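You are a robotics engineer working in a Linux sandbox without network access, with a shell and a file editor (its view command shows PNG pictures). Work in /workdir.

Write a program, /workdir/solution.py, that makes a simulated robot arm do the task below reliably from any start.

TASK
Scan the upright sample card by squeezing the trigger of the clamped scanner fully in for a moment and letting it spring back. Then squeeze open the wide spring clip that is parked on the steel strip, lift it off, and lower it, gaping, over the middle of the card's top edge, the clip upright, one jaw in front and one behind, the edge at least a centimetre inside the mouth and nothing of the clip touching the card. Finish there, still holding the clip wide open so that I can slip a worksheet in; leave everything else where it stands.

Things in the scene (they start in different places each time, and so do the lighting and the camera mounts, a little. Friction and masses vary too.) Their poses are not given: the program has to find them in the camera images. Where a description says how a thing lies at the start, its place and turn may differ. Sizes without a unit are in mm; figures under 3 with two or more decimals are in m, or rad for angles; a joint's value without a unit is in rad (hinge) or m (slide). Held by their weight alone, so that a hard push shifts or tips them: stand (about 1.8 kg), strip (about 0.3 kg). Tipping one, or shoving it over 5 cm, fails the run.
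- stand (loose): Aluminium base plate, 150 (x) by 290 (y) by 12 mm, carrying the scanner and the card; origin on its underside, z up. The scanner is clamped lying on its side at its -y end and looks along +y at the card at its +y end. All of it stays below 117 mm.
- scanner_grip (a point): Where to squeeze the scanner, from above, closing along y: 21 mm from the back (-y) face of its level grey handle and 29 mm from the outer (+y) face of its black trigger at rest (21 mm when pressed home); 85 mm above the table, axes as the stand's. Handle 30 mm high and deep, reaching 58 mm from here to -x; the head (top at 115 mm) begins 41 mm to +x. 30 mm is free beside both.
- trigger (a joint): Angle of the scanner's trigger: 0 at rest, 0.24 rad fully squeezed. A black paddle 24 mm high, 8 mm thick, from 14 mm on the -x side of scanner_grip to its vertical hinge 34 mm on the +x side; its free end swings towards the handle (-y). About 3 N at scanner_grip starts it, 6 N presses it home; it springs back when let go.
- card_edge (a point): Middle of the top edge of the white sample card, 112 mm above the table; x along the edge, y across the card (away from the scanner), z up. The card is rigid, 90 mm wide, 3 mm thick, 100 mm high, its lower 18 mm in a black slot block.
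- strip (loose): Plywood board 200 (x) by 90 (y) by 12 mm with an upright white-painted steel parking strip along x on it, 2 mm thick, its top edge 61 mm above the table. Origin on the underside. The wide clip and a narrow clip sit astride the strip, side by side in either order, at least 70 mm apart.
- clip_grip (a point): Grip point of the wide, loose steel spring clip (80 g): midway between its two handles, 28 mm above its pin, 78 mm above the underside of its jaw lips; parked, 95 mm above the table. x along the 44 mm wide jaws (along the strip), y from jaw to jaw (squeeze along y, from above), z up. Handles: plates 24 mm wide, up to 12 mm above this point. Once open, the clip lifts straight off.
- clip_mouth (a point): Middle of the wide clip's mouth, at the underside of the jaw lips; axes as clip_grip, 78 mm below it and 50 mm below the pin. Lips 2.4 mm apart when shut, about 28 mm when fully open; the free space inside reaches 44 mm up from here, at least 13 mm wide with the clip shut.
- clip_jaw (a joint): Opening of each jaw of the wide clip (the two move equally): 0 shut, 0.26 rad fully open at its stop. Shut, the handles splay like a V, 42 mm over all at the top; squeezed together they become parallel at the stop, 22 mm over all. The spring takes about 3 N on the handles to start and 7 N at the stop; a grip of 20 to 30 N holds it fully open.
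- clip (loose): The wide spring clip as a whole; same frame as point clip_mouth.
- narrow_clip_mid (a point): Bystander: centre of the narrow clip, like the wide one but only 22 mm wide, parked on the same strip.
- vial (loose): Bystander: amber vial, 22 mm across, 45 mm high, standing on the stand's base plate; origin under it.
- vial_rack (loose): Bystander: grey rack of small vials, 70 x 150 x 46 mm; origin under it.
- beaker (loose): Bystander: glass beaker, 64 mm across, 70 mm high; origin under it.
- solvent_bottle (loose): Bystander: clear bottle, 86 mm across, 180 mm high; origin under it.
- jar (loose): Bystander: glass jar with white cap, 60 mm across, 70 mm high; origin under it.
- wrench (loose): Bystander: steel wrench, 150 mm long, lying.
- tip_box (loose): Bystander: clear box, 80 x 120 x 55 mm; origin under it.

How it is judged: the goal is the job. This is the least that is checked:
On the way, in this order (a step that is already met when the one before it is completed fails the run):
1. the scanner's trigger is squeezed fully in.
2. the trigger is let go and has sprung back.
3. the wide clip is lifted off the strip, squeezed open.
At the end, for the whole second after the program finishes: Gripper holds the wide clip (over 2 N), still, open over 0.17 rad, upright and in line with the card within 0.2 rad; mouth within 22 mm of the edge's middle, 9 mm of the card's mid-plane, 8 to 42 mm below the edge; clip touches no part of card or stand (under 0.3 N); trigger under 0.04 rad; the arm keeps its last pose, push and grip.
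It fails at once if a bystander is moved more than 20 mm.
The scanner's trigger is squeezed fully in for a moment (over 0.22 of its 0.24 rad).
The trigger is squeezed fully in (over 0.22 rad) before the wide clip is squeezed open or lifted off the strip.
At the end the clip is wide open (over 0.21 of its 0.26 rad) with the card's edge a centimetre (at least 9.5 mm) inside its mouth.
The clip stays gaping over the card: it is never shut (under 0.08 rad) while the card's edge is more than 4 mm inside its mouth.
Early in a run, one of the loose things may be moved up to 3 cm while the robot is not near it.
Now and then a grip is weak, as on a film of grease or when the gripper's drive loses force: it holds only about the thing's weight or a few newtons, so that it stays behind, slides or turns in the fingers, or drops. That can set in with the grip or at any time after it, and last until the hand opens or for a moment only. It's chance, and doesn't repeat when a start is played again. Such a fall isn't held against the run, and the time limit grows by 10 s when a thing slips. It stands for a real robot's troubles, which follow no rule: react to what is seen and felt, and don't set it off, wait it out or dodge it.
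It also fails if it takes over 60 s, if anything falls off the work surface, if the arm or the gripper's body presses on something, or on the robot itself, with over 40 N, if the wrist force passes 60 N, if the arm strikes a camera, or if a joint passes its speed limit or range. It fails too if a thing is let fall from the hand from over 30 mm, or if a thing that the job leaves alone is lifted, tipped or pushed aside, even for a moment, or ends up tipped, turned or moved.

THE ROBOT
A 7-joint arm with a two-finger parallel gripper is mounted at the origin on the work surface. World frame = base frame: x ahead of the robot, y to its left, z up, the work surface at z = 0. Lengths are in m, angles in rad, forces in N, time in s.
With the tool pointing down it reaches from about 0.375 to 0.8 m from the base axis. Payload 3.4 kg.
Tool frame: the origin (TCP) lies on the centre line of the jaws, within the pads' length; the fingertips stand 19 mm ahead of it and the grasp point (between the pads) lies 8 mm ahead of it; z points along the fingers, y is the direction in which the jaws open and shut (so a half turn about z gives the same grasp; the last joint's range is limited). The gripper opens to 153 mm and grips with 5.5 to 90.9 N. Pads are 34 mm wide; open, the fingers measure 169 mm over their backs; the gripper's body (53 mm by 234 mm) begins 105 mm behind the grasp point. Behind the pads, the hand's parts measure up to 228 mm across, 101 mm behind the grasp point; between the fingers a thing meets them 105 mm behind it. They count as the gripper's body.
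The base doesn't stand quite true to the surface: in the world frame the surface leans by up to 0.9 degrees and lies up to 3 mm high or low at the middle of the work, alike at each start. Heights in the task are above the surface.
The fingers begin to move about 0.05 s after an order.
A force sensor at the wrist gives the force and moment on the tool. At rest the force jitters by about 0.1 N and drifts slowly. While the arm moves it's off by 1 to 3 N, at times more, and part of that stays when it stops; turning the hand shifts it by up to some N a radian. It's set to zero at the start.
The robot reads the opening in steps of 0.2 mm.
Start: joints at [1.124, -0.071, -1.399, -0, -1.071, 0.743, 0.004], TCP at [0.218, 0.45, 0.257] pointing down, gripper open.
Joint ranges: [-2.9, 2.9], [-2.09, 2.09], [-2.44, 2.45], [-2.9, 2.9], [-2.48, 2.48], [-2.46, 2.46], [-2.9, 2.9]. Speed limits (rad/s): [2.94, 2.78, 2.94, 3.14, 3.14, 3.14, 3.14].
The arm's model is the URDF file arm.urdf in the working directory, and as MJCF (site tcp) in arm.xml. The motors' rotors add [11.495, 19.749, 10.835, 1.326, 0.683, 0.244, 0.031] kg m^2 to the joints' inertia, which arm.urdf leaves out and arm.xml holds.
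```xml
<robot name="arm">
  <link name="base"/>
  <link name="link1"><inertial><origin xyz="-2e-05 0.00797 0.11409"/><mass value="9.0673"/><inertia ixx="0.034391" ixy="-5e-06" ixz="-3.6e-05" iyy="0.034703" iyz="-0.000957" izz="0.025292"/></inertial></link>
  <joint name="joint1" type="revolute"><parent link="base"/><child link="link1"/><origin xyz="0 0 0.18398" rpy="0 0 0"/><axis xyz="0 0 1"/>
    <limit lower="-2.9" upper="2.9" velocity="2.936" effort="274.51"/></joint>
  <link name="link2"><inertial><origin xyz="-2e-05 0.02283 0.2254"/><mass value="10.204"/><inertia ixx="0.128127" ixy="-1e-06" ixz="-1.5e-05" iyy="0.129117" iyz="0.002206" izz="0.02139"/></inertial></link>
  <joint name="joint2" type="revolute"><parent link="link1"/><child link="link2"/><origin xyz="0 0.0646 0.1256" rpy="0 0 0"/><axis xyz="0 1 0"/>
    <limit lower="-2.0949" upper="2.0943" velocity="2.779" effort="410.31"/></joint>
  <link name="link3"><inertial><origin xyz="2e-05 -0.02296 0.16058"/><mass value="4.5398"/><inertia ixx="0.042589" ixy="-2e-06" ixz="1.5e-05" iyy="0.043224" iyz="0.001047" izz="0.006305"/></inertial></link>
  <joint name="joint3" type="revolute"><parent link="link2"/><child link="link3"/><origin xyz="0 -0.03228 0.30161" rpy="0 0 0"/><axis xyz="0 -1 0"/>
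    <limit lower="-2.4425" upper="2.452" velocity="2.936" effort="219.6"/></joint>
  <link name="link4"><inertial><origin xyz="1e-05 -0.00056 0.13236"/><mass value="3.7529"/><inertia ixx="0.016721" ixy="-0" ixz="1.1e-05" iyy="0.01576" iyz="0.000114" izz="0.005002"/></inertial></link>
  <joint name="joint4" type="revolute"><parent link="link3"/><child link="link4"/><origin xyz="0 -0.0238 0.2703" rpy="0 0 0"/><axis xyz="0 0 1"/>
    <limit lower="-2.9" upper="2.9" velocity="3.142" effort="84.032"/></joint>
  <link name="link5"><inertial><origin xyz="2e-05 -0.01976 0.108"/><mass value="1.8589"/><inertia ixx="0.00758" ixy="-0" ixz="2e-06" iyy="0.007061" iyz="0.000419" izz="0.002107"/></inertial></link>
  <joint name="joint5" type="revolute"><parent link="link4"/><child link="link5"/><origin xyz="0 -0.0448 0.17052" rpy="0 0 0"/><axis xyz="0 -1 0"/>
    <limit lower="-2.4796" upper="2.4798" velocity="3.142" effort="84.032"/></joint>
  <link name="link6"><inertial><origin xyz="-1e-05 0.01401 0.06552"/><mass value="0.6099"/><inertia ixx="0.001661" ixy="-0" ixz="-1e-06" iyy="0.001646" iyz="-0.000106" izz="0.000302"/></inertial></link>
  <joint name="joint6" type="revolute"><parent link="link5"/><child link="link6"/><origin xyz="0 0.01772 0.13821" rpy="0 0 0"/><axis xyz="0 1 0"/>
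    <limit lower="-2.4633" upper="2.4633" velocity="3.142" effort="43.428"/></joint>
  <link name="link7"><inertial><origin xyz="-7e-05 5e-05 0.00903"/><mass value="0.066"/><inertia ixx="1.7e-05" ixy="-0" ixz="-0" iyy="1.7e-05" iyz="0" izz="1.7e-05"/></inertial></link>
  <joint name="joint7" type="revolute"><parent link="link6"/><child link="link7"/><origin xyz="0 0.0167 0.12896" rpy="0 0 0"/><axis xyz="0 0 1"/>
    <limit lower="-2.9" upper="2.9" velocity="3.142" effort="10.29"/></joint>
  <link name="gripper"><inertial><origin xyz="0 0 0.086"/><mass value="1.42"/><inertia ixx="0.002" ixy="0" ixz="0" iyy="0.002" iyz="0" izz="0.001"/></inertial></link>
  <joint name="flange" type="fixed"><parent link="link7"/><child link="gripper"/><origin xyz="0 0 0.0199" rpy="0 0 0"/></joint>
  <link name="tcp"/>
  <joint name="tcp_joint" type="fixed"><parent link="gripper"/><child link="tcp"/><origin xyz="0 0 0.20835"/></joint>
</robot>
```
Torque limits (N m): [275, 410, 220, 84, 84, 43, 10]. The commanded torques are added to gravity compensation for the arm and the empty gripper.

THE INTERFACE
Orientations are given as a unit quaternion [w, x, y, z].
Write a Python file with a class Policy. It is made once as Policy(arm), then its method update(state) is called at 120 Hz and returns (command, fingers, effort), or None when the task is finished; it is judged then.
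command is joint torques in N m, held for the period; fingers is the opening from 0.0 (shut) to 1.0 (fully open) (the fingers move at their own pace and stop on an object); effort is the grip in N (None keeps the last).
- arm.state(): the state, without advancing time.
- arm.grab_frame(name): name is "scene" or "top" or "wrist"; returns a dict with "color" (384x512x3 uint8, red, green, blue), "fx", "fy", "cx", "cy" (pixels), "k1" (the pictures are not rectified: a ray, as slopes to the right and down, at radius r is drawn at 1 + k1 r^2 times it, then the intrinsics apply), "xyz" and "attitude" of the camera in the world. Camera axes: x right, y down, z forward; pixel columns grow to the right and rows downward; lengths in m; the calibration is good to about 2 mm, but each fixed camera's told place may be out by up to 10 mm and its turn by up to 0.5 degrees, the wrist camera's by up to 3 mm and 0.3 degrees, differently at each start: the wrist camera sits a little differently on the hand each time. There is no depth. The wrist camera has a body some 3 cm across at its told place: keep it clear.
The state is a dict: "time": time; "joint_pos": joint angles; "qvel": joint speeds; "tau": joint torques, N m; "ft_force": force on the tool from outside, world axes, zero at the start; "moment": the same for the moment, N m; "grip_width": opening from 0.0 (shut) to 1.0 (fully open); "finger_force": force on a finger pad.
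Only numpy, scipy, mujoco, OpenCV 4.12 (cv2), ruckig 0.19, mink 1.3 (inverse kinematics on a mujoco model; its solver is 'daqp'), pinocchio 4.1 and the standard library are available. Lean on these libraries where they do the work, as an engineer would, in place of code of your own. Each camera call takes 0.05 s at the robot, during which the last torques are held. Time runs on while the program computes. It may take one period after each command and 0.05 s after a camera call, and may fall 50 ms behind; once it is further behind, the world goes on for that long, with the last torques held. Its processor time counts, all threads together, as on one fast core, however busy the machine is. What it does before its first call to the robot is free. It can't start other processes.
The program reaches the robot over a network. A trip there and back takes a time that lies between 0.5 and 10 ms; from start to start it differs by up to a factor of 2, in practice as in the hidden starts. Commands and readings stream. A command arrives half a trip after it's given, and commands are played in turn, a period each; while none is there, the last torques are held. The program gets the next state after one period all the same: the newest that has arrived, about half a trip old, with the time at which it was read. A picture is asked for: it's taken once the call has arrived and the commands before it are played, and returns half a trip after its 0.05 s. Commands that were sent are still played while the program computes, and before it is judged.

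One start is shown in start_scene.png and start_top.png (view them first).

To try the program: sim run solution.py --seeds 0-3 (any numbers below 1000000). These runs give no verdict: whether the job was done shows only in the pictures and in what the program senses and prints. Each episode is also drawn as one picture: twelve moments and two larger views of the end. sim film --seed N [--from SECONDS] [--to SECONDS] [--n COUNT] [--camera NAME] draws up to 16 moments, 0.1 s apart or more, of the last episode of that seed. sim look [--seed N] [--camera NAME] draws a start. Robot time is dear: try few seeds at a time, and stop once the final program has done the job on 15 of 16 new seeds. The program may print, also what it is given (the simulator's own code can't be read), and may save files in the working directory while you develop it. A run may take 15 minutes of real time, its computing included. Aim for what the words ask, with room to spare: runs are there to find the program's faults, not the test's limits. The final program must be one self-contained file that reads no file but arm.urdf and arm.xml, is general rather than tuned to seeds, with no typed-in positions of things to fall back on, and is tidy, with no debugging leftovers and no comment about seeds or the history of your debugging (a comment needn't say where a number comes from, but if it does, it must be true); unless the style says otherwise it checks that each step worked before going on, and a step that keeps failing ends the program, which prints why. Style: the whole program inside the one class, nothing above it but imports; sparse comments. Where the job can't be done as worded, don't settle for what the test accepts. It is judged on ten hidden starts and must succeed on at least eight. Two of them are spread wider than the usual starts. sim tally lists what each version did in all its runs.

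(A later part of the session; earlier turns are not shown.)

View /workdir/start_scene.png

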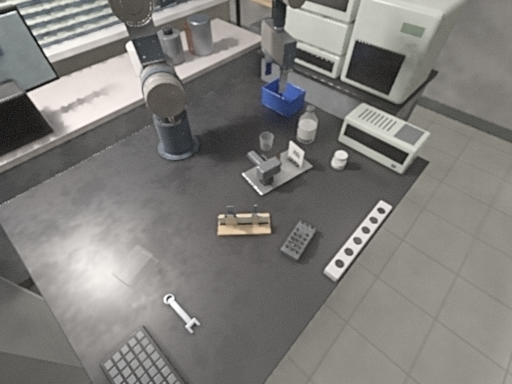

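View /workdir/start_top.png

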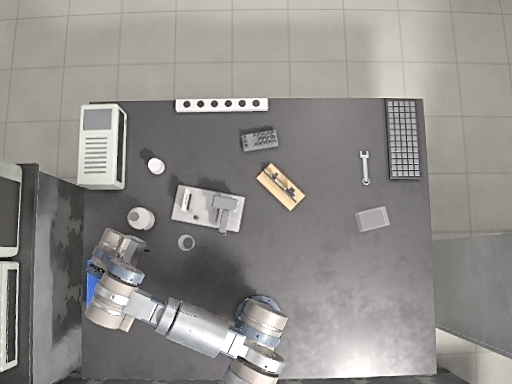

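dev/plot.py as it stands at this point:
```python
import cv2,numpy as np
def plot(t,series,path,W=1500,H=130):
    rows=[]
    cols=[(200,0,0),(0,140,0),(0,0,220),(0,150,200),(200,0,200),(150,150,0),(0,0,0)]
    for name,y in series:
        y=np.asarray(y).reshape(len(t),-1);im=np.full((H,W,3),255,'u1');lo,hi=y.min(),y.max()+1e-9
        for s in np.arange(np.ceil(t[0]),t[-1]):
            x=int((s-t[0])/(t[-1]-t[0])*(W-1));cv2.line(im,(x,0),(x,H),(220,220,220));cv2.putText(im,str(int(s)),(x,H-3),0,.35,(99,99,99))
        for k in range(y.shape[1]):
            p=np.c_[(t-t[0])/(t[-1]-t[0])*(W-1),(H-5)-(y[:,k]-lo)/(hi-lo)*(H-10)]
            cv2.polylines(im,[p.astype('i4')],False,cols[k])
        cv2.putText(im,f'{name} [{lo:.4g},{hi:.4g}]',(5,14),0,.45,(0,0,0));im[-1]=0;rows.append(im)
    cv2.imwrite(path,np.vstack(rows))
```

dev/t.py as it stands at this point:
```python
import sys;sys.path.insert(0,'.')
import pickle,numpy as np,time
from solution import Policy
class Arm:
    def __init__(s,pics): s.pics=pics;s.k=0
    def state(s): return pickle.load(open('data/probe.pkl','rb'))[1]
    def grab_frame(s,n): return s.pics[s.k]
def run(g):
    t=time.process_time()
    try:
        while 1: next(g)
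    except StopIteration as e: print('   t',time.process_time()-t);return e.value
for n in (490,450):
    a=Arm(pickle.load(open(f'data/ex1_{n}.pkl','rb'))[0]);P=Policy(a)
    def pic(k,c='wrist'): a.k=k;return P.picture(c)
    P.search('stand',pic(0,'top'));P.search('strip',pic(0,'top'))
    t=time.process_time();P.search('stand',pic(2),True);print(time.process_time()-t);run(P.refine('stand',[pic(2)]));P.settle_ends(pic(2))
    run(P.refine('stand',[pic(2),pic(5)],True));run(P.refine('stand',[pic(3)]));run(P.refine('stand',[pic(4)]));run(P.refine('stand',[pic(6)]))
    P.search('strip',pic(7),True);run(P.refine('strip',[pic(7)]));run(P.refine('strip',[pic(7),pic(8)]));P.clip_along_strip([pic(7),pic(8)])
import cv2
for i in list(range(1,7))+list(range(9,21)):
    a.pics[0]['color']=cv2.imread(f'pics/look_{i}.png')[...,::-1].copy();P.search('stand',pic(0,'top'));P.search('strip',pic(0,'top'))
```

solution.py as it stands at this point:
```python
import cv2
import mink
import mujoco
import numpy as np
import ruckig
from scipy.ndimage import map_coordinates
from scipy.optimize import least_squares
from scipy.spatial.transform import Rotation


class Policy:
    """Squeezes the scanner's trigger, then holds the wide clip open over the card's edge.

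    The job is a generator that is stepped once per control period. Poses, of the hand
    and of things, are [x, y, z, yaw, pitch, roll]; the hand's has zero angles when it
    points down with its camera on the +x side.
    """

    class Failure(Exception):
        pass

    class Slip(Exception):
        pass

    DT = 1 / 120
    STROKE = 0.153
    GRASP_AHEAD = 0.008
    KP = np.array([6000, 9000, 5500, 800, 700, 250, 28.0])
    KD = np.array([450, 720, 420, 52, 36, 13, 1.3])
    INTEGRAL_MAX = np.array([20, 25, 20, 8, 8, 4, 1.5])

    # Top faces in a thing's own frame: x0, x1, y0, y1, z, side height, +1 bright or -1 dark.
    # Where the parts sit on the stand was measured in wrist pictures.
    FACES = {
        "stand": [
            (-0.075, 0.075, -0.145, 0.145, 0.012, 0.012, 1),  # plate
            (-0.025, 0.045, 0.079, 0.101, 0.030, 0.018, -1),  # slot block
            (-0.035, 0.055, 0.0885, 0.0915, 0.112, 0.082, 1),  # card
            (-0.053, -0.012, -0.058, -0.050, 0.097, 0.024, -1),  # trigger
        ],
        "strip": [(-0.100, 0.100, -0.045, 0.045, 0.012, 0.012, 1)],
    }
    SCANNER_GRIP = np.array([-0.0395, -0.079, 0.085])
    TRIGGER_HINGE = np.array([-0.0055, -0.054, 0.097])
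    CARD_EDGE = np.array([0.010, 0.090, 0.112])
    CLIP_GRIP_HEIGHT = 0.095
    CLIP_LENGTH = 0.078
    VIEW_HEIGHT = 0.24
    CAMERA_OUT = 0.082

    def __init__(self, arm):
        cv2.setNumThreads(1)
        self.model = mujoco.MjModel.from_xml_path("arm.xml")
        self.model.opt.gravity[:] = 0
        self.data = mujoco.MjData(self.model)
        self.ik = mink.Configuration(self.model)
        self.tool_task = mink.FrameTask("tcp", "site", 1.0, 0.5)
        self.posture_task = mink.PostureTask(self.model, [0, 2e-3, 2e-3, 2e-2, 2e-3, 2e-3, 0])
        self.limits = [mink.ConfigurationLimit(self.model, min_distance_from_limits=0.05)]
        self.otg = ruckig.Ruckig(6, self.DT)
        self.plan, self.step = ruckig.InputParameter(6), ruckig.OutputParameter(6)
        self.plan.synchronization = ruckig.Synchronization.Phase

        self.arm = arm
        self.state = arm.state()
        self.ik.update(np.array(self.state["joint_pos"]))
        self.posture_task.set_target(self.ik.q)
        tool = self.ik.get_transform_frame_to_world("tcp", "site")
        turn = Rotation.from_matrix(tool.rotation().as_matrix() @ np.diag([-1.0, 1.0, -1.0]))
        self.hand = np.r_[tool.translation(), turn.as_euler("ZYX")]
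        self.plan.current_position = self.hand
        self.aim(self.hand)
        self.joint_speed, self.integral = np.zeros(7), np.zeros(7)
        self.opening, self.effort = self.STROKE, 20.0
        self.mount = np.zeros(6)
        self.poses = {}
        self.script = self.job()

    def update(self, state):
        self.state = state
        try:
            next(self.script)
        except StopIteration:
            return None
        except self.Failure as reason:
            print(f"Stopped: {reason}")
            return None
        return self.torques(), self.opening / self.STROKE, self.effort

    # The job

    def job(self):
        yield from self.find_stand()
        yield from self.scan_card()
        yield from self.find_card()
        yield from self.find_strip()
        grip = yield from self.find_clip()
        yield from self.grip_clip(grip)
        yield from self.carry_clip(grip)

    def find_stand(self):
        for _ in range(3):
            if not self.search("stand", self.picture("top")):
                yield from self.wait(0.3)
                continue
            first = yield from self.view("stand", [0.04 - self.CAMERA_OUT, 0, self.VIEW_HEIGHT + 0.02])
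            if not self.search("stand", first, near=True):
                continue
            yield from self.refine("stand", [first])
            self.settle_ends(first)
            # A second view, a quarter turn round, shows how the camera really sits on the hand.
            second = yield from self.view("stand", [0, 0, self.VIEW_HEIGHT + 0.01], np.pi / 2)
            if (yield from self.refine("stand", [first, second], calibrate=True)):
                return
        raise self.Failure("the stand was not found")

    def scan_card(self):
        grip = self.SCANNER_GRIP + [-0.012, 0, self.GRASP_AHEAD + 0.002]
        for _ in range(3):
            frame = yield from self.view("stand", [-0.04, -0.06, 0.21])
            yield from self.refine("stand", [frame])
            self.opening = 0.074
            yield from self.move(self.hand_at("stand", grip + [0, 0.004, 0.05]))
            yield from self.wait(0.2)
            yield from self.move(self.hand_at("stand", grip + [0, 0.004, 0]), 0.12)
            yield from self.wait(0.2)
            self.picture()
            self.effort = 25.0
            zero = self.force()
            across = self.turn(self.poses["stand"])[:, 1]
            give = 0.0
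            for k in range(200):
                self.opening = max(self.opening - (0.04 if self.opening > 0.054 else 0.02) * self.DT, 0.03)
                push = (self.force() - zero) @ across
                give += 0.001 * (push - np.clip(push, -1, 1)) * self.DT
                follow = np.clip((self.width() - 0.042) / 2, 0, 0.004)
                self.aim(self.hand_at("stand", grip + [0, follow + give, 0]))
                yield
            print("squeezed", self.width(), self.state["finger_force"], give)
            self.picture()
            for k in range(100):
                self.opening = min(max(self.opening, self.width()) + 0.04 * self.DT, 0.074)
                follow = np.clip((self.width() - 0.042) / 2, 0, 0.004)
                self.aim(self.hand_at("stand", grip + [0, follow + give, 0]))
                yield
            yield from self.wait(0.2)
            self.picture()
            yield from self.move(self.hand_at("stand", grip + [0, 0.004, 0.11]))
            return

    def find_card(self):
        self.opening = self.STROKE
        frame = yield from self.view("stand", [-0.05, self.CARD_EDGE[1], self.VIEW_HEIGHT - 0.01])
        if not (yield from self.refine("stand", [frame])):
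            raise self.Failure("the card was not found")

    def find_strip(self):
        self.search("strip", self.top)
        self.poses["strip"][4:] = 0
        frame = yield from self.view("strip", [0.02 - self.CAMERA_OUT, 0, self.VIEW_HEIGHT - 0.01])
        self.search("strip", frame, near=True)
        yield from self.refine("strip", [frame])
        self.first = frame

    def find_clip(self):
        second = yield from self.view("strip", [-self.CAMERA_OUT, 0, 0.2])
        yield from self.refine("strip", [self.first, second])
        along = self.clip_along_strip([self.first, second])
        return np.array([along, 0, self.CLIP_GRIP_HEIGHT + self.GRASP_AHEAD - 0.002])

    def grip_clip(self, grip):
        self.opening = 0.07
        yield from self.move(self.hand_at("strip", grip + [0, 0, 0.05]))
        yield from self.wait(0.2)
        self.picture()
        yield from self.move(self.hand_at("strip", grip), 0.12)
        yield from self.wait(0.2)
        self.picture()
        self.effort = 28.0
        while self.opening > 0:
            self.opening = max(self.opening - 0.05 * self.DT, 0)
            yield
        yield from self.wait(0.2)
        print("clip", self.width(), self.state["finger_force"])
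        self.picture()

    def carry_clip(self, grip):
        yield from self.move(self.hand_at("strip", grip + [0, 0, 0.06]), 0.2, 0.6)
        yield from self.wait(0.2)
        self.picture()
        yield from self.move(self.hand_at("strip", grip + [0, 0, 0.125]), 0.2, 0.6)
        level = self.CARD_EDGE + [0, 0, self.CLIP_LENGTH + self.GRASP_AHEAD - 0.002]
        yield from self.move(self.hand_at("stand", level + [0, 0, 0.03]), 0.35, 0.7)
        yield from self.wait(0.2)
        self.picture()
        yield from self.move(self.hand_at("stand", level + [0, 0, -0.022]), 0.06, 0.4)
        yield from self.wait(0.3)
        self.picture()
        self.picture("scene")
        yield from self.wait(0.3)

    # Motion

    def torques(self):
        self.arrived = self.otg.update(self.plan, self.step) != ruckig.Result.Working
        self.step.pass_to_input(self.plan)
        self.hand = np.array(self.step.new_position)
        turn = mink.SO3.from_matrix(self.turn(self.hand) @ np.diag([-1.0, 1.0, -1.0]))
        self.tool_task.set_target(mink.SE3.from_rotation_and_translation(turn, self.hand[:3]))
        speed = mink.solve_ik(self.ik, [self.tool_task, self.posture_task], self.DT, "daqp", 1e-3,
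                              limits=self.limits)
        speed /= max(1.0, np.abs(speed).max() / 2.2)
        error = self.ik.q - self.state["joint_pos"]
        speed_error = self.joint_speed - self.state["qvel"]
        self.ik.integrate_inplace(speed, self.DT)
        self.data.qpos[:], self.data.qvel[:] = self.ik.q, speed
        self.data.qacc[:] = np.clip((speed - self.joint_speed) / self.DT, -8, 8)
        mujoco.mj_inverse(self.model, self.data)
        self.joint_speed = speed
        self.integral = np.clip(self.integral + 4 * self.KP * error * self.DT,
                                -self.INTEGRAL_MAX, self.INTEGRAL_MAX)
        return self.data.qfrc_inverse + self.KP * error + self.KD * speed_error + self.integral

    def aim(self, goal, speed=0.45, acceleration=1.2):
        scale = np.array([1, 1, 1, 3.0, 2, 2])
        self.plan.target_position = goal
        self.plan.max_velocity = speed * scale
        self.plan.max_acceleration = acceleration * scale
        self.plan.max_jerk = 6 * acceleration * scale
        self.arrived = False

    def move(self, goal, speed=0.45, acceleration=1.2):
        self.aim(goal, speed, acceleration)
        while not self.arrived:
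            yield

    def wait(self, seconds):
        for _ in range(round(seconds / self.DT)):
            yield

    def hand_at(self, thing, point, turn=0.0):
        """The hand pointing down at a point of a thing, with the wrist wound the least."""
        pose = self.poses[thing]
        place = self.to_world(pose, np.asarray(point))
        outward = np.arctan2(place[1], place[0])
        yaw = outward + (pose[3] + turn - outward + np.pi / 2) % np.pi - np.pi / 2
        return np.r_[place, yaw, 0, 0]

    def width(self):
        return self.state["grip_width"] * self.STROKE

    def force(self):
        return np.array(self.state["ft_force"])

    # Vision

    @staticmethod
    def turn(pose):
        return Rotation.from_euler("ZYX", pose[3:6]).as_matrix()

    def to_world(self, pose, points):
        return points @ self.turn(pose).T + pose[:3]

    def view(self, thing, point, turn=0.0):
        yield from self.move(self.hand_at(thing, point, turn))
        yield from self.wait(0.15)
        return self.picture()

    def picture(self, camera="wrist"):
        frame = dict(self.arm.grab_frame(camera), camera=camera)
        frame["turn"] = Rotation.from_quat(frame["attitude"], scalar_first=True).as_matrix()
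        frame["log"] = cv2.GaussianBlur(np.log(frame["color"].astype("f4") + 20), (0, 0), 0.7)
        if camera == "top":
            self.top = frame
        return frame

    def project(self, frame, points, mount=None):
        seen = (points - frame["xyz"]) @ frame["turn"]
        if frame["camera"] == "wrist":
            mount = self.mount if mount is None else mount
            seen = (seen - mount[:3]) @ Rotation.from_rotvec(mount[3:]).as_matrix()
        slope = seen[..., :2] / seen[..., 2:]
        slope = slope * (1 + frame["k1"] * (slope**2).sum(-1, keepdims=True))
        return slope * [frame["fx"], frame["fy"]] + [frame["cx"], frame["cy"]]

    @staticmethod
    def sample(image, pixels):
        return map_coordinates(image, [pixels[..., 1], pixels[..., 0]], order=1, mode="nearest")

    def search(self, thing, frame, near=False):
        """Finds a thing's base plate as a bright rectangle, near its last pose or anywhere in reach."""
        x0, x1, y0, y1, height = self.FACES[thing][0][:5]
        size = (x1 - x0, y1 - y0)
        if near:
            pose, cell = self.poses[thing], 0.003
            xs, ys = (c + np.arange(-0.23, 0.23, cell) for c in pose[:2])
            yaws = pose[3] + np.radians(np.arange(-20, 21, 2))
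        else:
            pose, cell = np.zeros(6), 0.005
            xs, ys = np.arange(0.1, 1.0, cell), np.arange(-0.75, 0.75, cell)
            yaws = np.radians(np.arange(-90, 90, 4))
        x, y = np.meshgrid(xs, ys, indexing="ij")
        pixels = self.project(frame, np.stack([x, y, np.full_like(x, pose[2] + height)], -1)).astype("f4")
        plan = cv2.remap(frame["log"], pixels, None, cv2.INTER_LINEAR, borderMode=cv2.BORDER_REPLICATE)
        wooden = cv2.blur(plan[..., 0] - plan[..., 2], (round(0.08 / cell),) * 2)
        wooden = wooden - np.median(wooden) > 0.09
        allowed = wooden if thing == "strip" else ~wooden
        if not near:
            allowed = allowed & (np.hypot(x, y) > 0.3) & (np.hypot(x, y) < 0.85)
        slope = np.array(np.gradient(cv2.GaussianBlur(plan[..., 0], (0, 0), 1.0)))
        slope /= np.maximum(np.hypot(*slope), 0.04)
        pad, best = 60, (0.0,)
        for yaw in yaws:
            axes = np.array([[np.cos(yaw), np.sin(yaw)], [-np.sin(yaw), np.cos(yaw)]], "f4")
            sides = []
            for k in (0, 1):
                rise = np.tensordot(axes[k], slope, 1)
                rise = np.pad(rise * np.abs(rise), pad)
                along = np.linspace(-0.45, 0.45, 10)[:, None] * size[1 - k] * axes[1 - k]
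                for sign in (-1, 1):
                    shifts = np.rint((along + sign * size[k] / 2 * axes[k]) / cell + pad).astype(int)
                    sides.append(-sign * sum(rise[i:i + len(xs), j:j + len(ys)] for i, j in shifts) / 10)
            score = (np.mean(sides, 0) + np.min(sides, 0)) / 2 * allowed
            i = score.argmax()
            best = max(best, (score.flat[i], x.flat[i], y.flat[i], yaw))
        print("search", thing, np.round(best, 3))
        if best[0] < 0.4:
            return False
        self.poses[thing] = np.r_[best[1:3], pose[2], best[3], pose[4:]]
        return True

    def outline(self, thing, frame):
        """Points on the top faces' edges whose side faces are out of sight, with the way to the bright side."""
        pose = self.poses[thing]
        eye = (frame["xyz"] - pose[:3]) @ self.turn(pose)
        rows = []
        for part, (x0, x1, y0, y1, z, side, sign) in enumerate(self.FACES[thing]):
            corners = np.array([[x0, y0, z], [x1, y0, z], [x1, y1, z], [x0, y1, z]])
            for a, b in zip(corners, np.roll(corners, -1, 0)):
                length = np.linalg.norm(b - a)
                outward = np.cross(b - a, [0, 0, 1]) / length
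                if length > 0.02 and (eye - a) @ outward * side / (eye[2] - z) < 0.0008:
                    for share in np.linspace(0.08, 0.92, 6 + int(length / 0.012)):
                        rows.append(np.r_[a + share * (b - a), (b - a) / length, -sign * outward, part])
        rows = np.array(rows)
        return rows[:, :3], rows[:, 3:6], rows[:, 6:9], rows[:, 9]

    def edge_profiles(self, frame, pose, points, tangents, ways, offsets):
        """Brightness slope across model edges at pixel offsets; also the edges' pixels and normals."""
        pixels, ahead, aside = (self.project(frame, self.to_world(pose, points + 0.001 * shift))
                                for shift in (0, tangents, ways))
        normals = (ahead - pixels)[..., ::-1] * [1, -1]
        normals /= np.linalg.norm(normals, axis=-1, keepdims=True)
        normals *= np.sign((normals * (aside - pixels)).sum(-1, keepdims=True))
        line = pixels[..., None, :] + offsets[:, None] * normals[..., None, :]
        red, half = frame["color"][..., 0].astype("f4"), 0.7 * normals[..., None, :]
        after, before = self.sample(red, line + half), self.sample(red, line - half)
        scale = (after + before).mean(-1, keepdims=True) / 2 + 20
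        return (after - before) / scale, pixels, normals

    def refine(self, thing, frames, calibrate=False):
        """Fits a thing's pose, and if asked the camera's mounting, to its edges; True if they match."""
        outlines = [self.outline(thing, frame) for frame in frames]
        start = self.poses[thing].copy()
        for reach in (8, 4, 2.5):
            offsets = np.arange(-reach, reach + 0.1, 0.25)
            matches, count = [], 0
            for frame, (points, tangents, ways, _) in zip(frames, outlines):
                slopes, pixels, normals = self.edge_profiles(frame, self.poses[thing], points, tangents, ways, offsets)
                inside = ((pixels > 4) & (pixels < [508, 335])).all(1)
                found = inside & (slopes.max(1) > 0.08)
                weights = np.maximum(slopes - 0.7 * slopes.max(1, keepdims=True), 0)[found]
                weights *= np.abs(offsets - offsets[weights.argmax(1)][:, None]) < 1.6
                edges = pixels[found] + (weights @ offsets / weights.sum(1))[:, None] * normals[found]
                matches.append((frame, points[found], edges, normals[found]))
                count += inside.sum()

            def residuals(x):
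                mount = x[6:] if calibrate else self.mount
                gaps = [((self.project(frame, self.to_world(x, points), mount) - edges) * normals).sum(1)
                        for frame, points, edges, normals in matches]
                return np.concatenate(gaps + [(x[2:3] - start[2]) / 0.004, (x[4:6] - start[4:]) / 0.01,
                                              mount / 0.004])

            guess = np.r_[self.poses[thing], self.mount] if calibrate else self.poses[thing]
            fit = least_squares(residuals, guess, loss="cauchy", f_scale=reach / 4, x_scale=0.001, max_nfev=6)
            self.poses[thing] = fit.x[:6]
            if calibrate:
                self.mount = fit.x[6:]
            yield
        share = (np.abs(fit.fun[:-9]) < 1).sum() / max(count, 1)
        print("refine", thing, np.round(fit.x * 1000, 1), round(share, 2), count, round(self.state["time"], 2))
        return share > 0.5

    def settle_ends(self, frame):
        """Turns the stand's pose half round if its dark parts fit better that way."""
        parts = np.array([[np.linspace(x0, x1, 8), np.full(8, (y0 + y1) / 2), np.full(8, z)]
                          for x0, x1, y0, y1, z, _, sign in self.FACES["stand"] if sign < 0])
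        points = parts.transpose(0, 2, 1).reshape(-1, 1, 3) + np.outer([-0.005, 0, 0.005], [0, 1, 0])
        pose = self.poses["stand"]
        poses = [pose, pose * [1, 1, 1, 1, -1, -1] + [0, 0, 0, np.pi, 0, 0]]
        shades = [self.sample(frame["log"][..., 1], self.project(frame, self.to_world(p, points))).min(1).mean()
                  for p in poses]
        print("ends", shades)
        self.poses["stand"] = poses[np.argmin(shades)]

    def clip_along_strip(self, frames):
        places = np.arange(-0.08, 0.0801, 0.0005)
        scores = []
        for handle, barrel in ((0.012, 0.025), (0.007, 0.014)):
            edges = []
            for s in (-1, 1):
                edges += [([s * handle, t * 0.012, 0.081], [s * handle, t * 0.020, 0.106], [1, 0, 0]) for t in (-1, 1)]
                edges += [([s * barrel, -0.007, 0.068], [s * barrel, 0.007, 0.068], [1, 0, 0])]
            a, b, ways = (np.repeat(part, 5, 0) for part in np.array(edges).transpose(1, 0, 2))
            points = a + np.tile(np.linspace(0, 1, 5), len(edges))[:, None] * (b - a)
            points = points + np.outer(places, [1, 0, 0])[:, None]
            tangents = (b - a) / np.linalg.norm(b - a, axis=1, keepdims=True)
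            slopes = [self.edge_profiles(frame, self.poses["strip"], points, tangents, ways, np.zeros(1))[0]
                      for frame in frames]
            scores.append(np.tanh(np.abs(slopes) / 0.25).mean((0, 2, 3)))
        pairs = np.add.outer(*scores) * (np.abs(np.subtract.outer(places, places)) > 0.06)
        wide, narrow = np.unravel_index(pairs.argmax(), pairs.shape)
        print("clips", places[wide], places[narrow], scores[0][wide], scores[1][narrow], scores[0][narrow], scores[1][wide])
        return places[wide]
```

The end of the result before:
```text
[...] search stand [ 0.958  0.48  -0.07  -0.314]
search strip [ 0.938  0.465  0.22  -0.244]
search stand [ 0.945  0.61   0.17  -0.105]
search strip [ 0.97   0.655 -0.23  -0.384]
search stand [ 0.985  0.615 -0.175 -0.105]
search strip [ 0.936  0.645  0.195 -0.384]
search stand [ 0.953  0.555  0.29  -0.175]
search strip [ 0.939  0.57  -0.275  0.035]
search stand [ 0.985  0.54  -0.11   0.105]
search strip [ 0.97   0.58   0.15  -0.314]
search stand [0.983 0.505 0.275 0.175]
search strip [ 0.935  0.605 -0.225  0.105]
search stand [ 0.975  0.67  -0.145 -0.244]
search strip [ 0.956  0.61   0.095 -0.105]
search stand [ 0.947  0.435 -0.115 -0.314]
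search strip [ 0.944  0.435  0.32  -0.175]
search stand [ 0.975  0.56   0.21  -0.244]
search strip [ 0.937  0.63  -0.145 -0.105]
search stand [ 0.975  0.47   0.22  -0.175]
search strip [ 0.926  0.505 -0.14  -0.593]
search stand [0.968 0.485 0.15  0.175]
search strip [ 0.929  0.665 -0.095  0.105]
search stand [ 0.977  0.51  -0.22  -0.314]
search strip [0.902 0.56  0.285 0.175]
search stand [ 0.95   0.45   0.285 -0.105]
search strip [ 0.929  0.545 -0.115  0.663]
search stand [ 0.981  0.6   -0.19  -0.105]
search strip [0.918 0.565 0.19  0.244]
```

```bash
cd /workdir; cat > dev/viz.py <<'E'
import numpy as np,cv2
def overlay(P,thing,f,S=2):
    pts,t,w,part=P.outline(thing,f);off=np.arange(-3,3.1,.25)
    sl,px,n=P.edge_profiles(f,P.poses[thing],pts,t,w,off)
    im=cv2.resize(f['color'][...,::-1],None,fx=S,fy=S,interpolation=cv2.INTER_CUBIC)
    for s,p,nn in zip(sl,px,n):
        a=(p+.5)*S-.5;b=a+nn*off[s.argmax()]*S*6
        if s.max()>.08: cv2.line(im,tuple(a.round().astype(int)),tuple(b.round().astype(int)),(0,0,255))
        cv2.circle(im,tuple(a.round().astype(int)),1,(0,255,0),-1)
    return im
E
cat > dev/t2.py <<'E'
exec(open('dev/t.py').read().split('for n in')[0]);sys.path.insert(0,'dev')
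from viz import *
o=[]
for n in (490,450):
    a=Arm(pickle.load(open(f'data/ex1_{n}.pkl','rb'))[0]);P=Policy(a)
    def pic(k,c='wrist'): a.k=k;return P.picture(c)
    P.search('stand',pic(0,'top'));P.search('stand',pic(2),True)
    run(P.refine('stand',[pic(k) for k in range(2,7)],True))
    o.append(np.vstack([overlay(P,'stand',pic(k))[:650,:900] for k in (2,4,5)]))
cv2.imwrite('m.png',np.hstack(o))
E
python dev/t2.py
```

View /workdir/m.png

```text
search stand [ 0.952  0.485 -0.155 -0.314]
search stand [ 0.745  0.48  -0.154 -0.279]
refine stand [ 4.835e+02 -1.561e+02 -1.200e+00 -2.892e+02  8.800e+00  1.600e+00
 -3.700e+00 -3.000e-01 -1.400e+00  4.200e+00  6.000e+00  3.100e+00] 0.75 664 0.02
   t 0.11160639200000011
search stand [0.954 0.45  0.28  0.244]
search stand [0.721 0.457 0.263 0.279]
refine stand [ 4.62e+02  2.62e+02 -4.00e-01  2.72e+02 -2.66e+01  9.50e+00 -1.90e+00
 -1.60e+00 -8.00e-01  2.60e+00  5.70e+00  1.70e+00] 0.57 662 0.02
   t 0.12317683699999993
```

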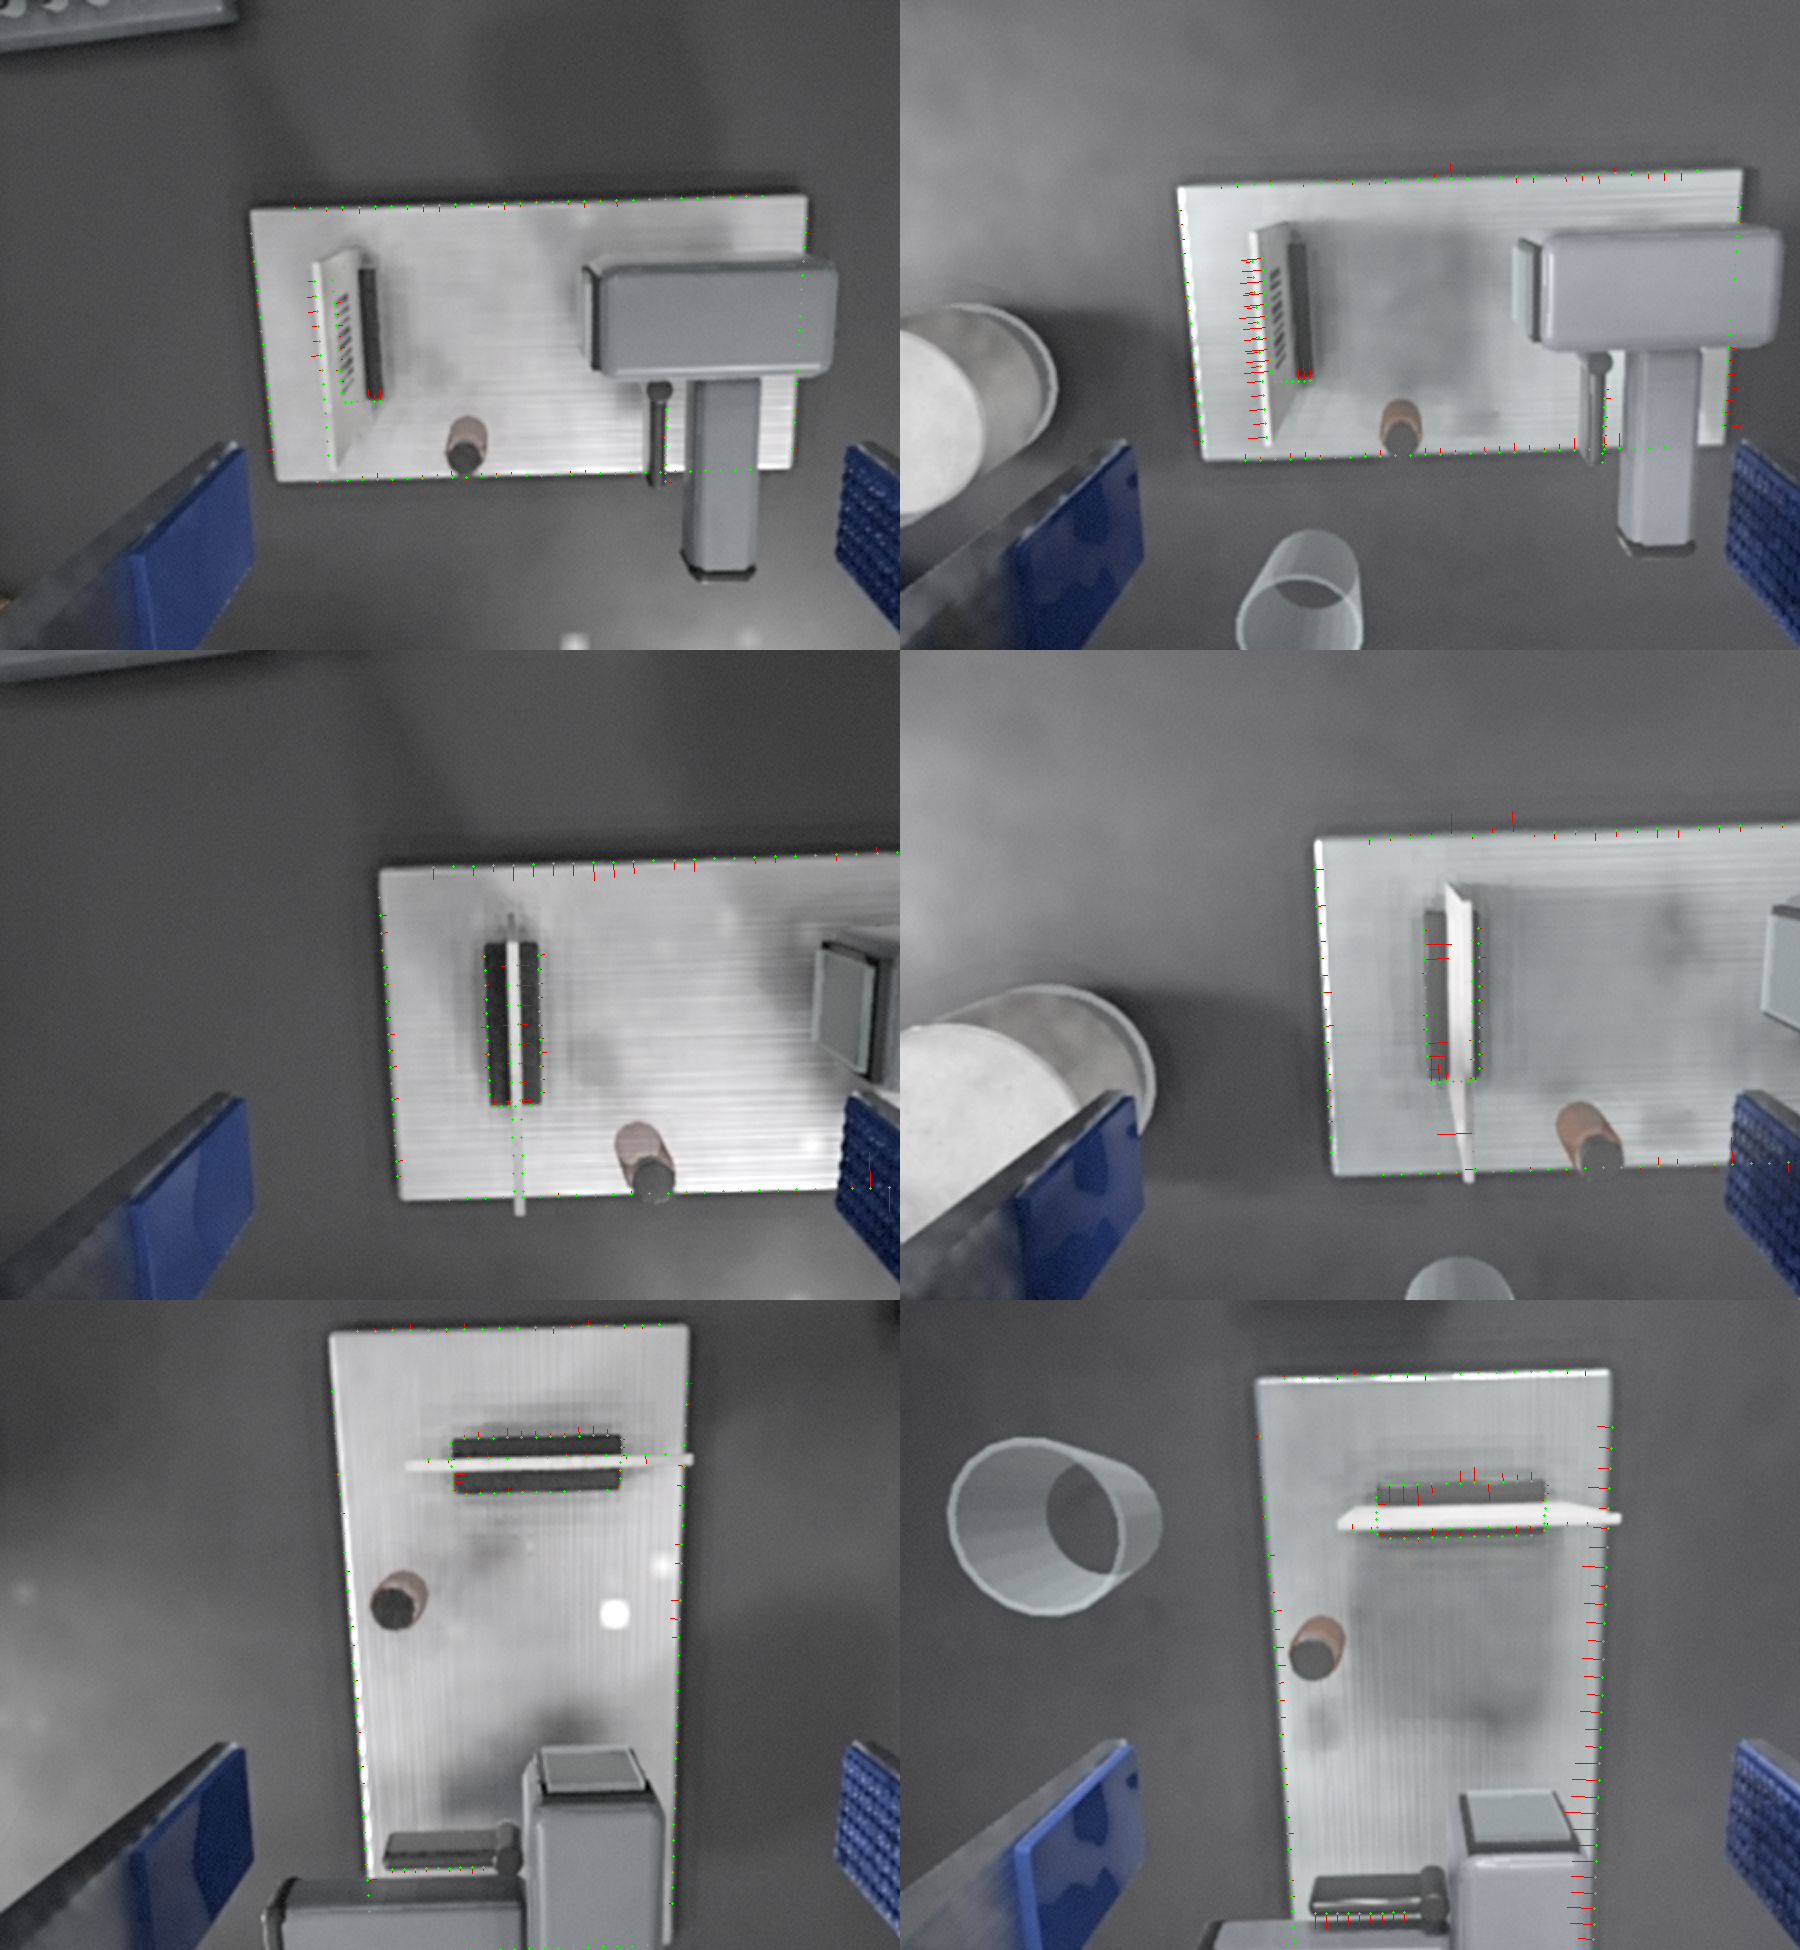

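```bash
cd /workdir; python - <<'E'
s=open('solution.py').read()
a=s.index("                return np.concatenate(gaps + [");b=s.index("            self.poses[thing] = fit.x[:6]")
s=s[:a]+'''                gaps = np.concatenate(gaps)
                softened = np.sign(gaps) * reach / 4 * np.sqrt(np.log1p((4 * gaps / reach) ** 2))
                return np.r_[softened, (x[2] - level) / 0.002, x[4:6] / 0.004, mount / 0.002]

            guess = np.r_[self.poses[thing], self.mount] if calibrate else self.poses[thing]
            fit = least_squares(residuals, guess, x_scale=0.001, max_nfev=6)
'''+s[b:]
s=s.replace("start = self.poses[thing].copy()","level = self.poses[thing][2]").replace("np.abs(fit.fun[:-9]) < 1)","np.abs(fit.fun[:-9]) < 0.8)")
open('solution.py','w').write(s)
E
python dev/t.py | head -42 | grep -v ' t '
cat > dev/logged.py <<'E'
import sys,pickle,time,os
sys.path.insert(0,'/workdir')
import numpy as np
import solution
np.set_printoptions(suppress=True,linewidth=170)
class Policy(solution.Policy):
    def __init__(s,arm):
        s.L=[];s.pics=[];super().__init__(arm)
    def picture(s,camera='wrist'):
        f=super().picture(camera)
        s.pics.append(dict({k:v for k,v in f.items() if k!='log'},t=s.state['time'],hand=s.hand.copy(),poses={k:v.copy() for k,v in s.poses.items()},mount=s.mount.copy(),width=s.width()))
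        return f
    def update(s,st):
        r=super().update(st)
        s.L.append(np.r_[st['time'],s.hand,s.opening,s.width(),st['finger_force'],st['ft_force'],st['moment'],s.ik.q-s.joint_speed*s.DT-st['joint_pos'],s.effort])
        if r is None or (st['time']>58 and len(s.L)%60==0):
            n=f"data/run_{int(time.time()*10)%1000000}_{os.getpid()}.pkl";print(n);pickle.dump((s.pics,np.array(s.L)),open(n,'wb'))
        return r
E
cat > dev/show.py <<'E'
import sys,pickle;sys.path.insert(0,'dev')
from plot import *
pics,L=pickle.load(open(sys.argv[1],'rb'))
a,b=(float(sys.argv[2]),float(sys.argv[3])) if len(sys.argv)>2 else (0,99)
L=L[(L[:,0]>=a)&(L[:,0]<=b)]
plot(L[:,0],[('z',L[:,3]),('open,width',np.minimum(L[:,7:9],.08)),('ff',L[:,9]),('Fxy',L[:,10:12]),('Fz',L[:,12]),('M',L[:,13:16]),('err',L[:,16:23])],'p.png')
im=[cv2.putText(p['color'][...,::-1].copy(),f"{i} {p['t']:.1f}",(5,20),0,.6,(0,255,255)) for i,p in enumerate(pics) if a<=p['t']<=b]
im+=[im[0]*0]*(-len(im)%4)
cv2.imwrite('m.png',np.vstack([np.hstack(im[i:i+4]) for i in range(0,len(im),4)]))
E
sim run dev/logged.py --seeds 2-3
```

```text
search stand [ 0.952  0.485 -0.155 -0.314]
search strip [0.961 0.49  0.28  0.663]
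search stand [ 0.745  0.48  -0.154 -0.279]
0.02452659899999987
refine stand [ 480.9 -156.2   -1.5 -287.3    1.     4.1] 0.79 136 0.02
ends [np.float32(4.495907), np.float32(5.0380745)]
refine stand [ 4.837e+02 -1.558e+02 -1.800e+00 -2.880e+02  3.100e+00  3.100e+00
 -1.500e+00 -1.800e+00 -7.000e-01  1.400e+00  8.000e-01  3.000e-01] 0.83 303 0.02
refine stand [ 483.4 -156.2   -2.3 -288.     1.4    6.8] 0.73 107 0.02
refine stand [ 483.7 -156.7   -2.  -286.1    0.7    3.7] 0.82 141 0.02
refine stand [ 4.834e+02 -1.565e+02 -1.800e+00 -2.883e+02 -1.000e-01  3.100e+00] 0.62 139 0.02
search strip [0.956 0.482 0.275 0.663]
refine strip [4.838e+02 2.769e+02 4.400e+00 6.565e+02 9.000e-01 1.000e-01] 1.0 70 0.02
refine strip [4.839e+02 2.767e+02 4.500e+00 6.560e+02 4.000e-01 4.000e-01] 0.99 140 0.02
clips -0.03549999999999996 0.0380000000000001 0.46155027 0.3543927 0.044797488 0.17814447
search stand [0.954 0.45  0.28  0.244]
search strip [ 0.877  0.615 -0.21   0.035]
search stand [0.721 0.457 0.263 0.279]
0.025288539000000165
refine stand [ 4.588e+02  2.620e+02 -3.000e-01  2.708e+02 -1.100e+00  6.200e+00] 0.74 136 0.02
ends [np.float32(4.719941), np.float32(5.058772)]
refine stand [ 4.618e+02  2.620e+02 -7.000e-01  2.725e+02  8.000e-01  6.400e+00
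  3.000e-01 -2.800e+00 -1.200e+00 -4.000e-01  1.200e+00  3.000e-01] 0.8 272 0.02
refine stand [461.9 260.8  -3.2 274.5   0.5   2. ] 0.59 144 0.02
refine stand [462.1 260.9  -1.4 270.6  -1.1   7.9] 0.75 125 0.02
refine stand [4.622e+02 2.610e+02 1.600e+00 2.867e+02 3.000e-01 1.090e+01] 0.5 134 0.02
search strip [ 0.855  0.625 -0.233  0.105]
refine strip [ 6.261e+02 -2.354e+02 -5.000e-01  7.640e+01  6.000e-01  1.000e-01] 0.96 70 0.02
refine strip [ 6.261e+02 -2.355e+02 -1.100e+00  7.510e+01  9.000e-01  5.000e-01] 0.94 140 0.02
seed 2: ran (24.85 s)
  peaks (forces smoothed over 0.04 s; joint_speed as a share of its limit): {'wrist_N': 13.0, 'joint_speed': 0.61}
  printed:
    search stand [ 0.988  0.445 -0.135 -0.244]
    search stand [ 0.735  0.431 -0.137 -0.244]
    refine stand [ 430.4 -138.7   -1.8 -247.7    0.5    0.2] 0.77 143 2.12
    ends [np.float32(4.548868), np.float32(5.043411)]
    refine stand [ 433.8 -137.    -1.6 -247.2   -0.9    1.6   -2.    -1.9   -0.3    1.9   -1.    -0.2] 0.74 286 4.07
    refine stand [ 434.  -137.1   -1.7 -247.7    0.1    2. ] 0.68 152 6.01
    squeezed 0.041720268149117064 24.112318175539258 -0.00015509535194368728
    refine stand [ 433.2 -137.9   -2.8 -248.7    0.8    3.7] 0.89 140 12.59
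    search strip [ 0.96   0.555  0.12  -0.803]
    search strip [ 0.939  0.541  0.115 -0.838]
    refine strip [ 541.9  116.2    0.6 -820.8    0.1   -0.1] 1.0 57 13.84
    refine strip [ 541.8  116.1    0.7 -820.9    0.2   -0.1] 0.99 108 14.58
    clips 0.053000000000000116 -0.04299999999999997 0.4187518 0.47172207 0.033420544 0.119316325
    clip 0.021985369522563764 27.036931177717634
    data/run_158696_5458.pkl
seed 3: ran (25.2 s)
  peaks (forces smoothed over 0.04 s; joint_speed as a share of its limit): {'wrist_N': 37.59, 'joint_speed': 0.44}
  printed:
    search stand [0.978 0.505 0.17  0.035]
    search stand [0.788 0.5   0.177 0.07 ]
    refine stand [502.  177.5   1.1  49.5   0.8   5. ] 0.75 143 1.63
    ends [np.float32(4.3925447), np.float32(4.9262776)]
    refine stand [502.5 178.1   1.   49.3   2.    3.   -1.2  -0.1  -0.1   1.    1.3   0.4] 0.8 297 3.58
    refine stand [502.6 178.    1.4  50.7  -0.2   4.5] 0.6 152 5.52
    squeezed 0.041720268149117064 24.397775278024483 -0.00021078546304983535
    refine stand [502.5 176.8   0.5  48.9   0.7   7.7] 0.86 143 12.07
    search strip [ 0.939  0.465 -0.185 -0.384]
    search strip [ 0.336  0.466 -0.178 -0.454]
    refine strip [ 463.7 -175.7    2.2 -429.2    0.3    0.1] 0.98 57 13.8
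    refine strip [ 463.8 -175.8    2.9 -428.8    0.6    0.3] 0.98 108 14.53
    clips -0.05549999999999998 0.051000000000000115 0.53396136 0.45215085 0.06096967 0.16183195
    clip 0.02181225637671681 28.3329239487648
    data/run_158697_5459.pkl
seed 2 drawn, picture: /workdir/pics/film_5_2.png
seed 3 drawn, picture: /workdir/pics/film_5_3.png
2 run
```

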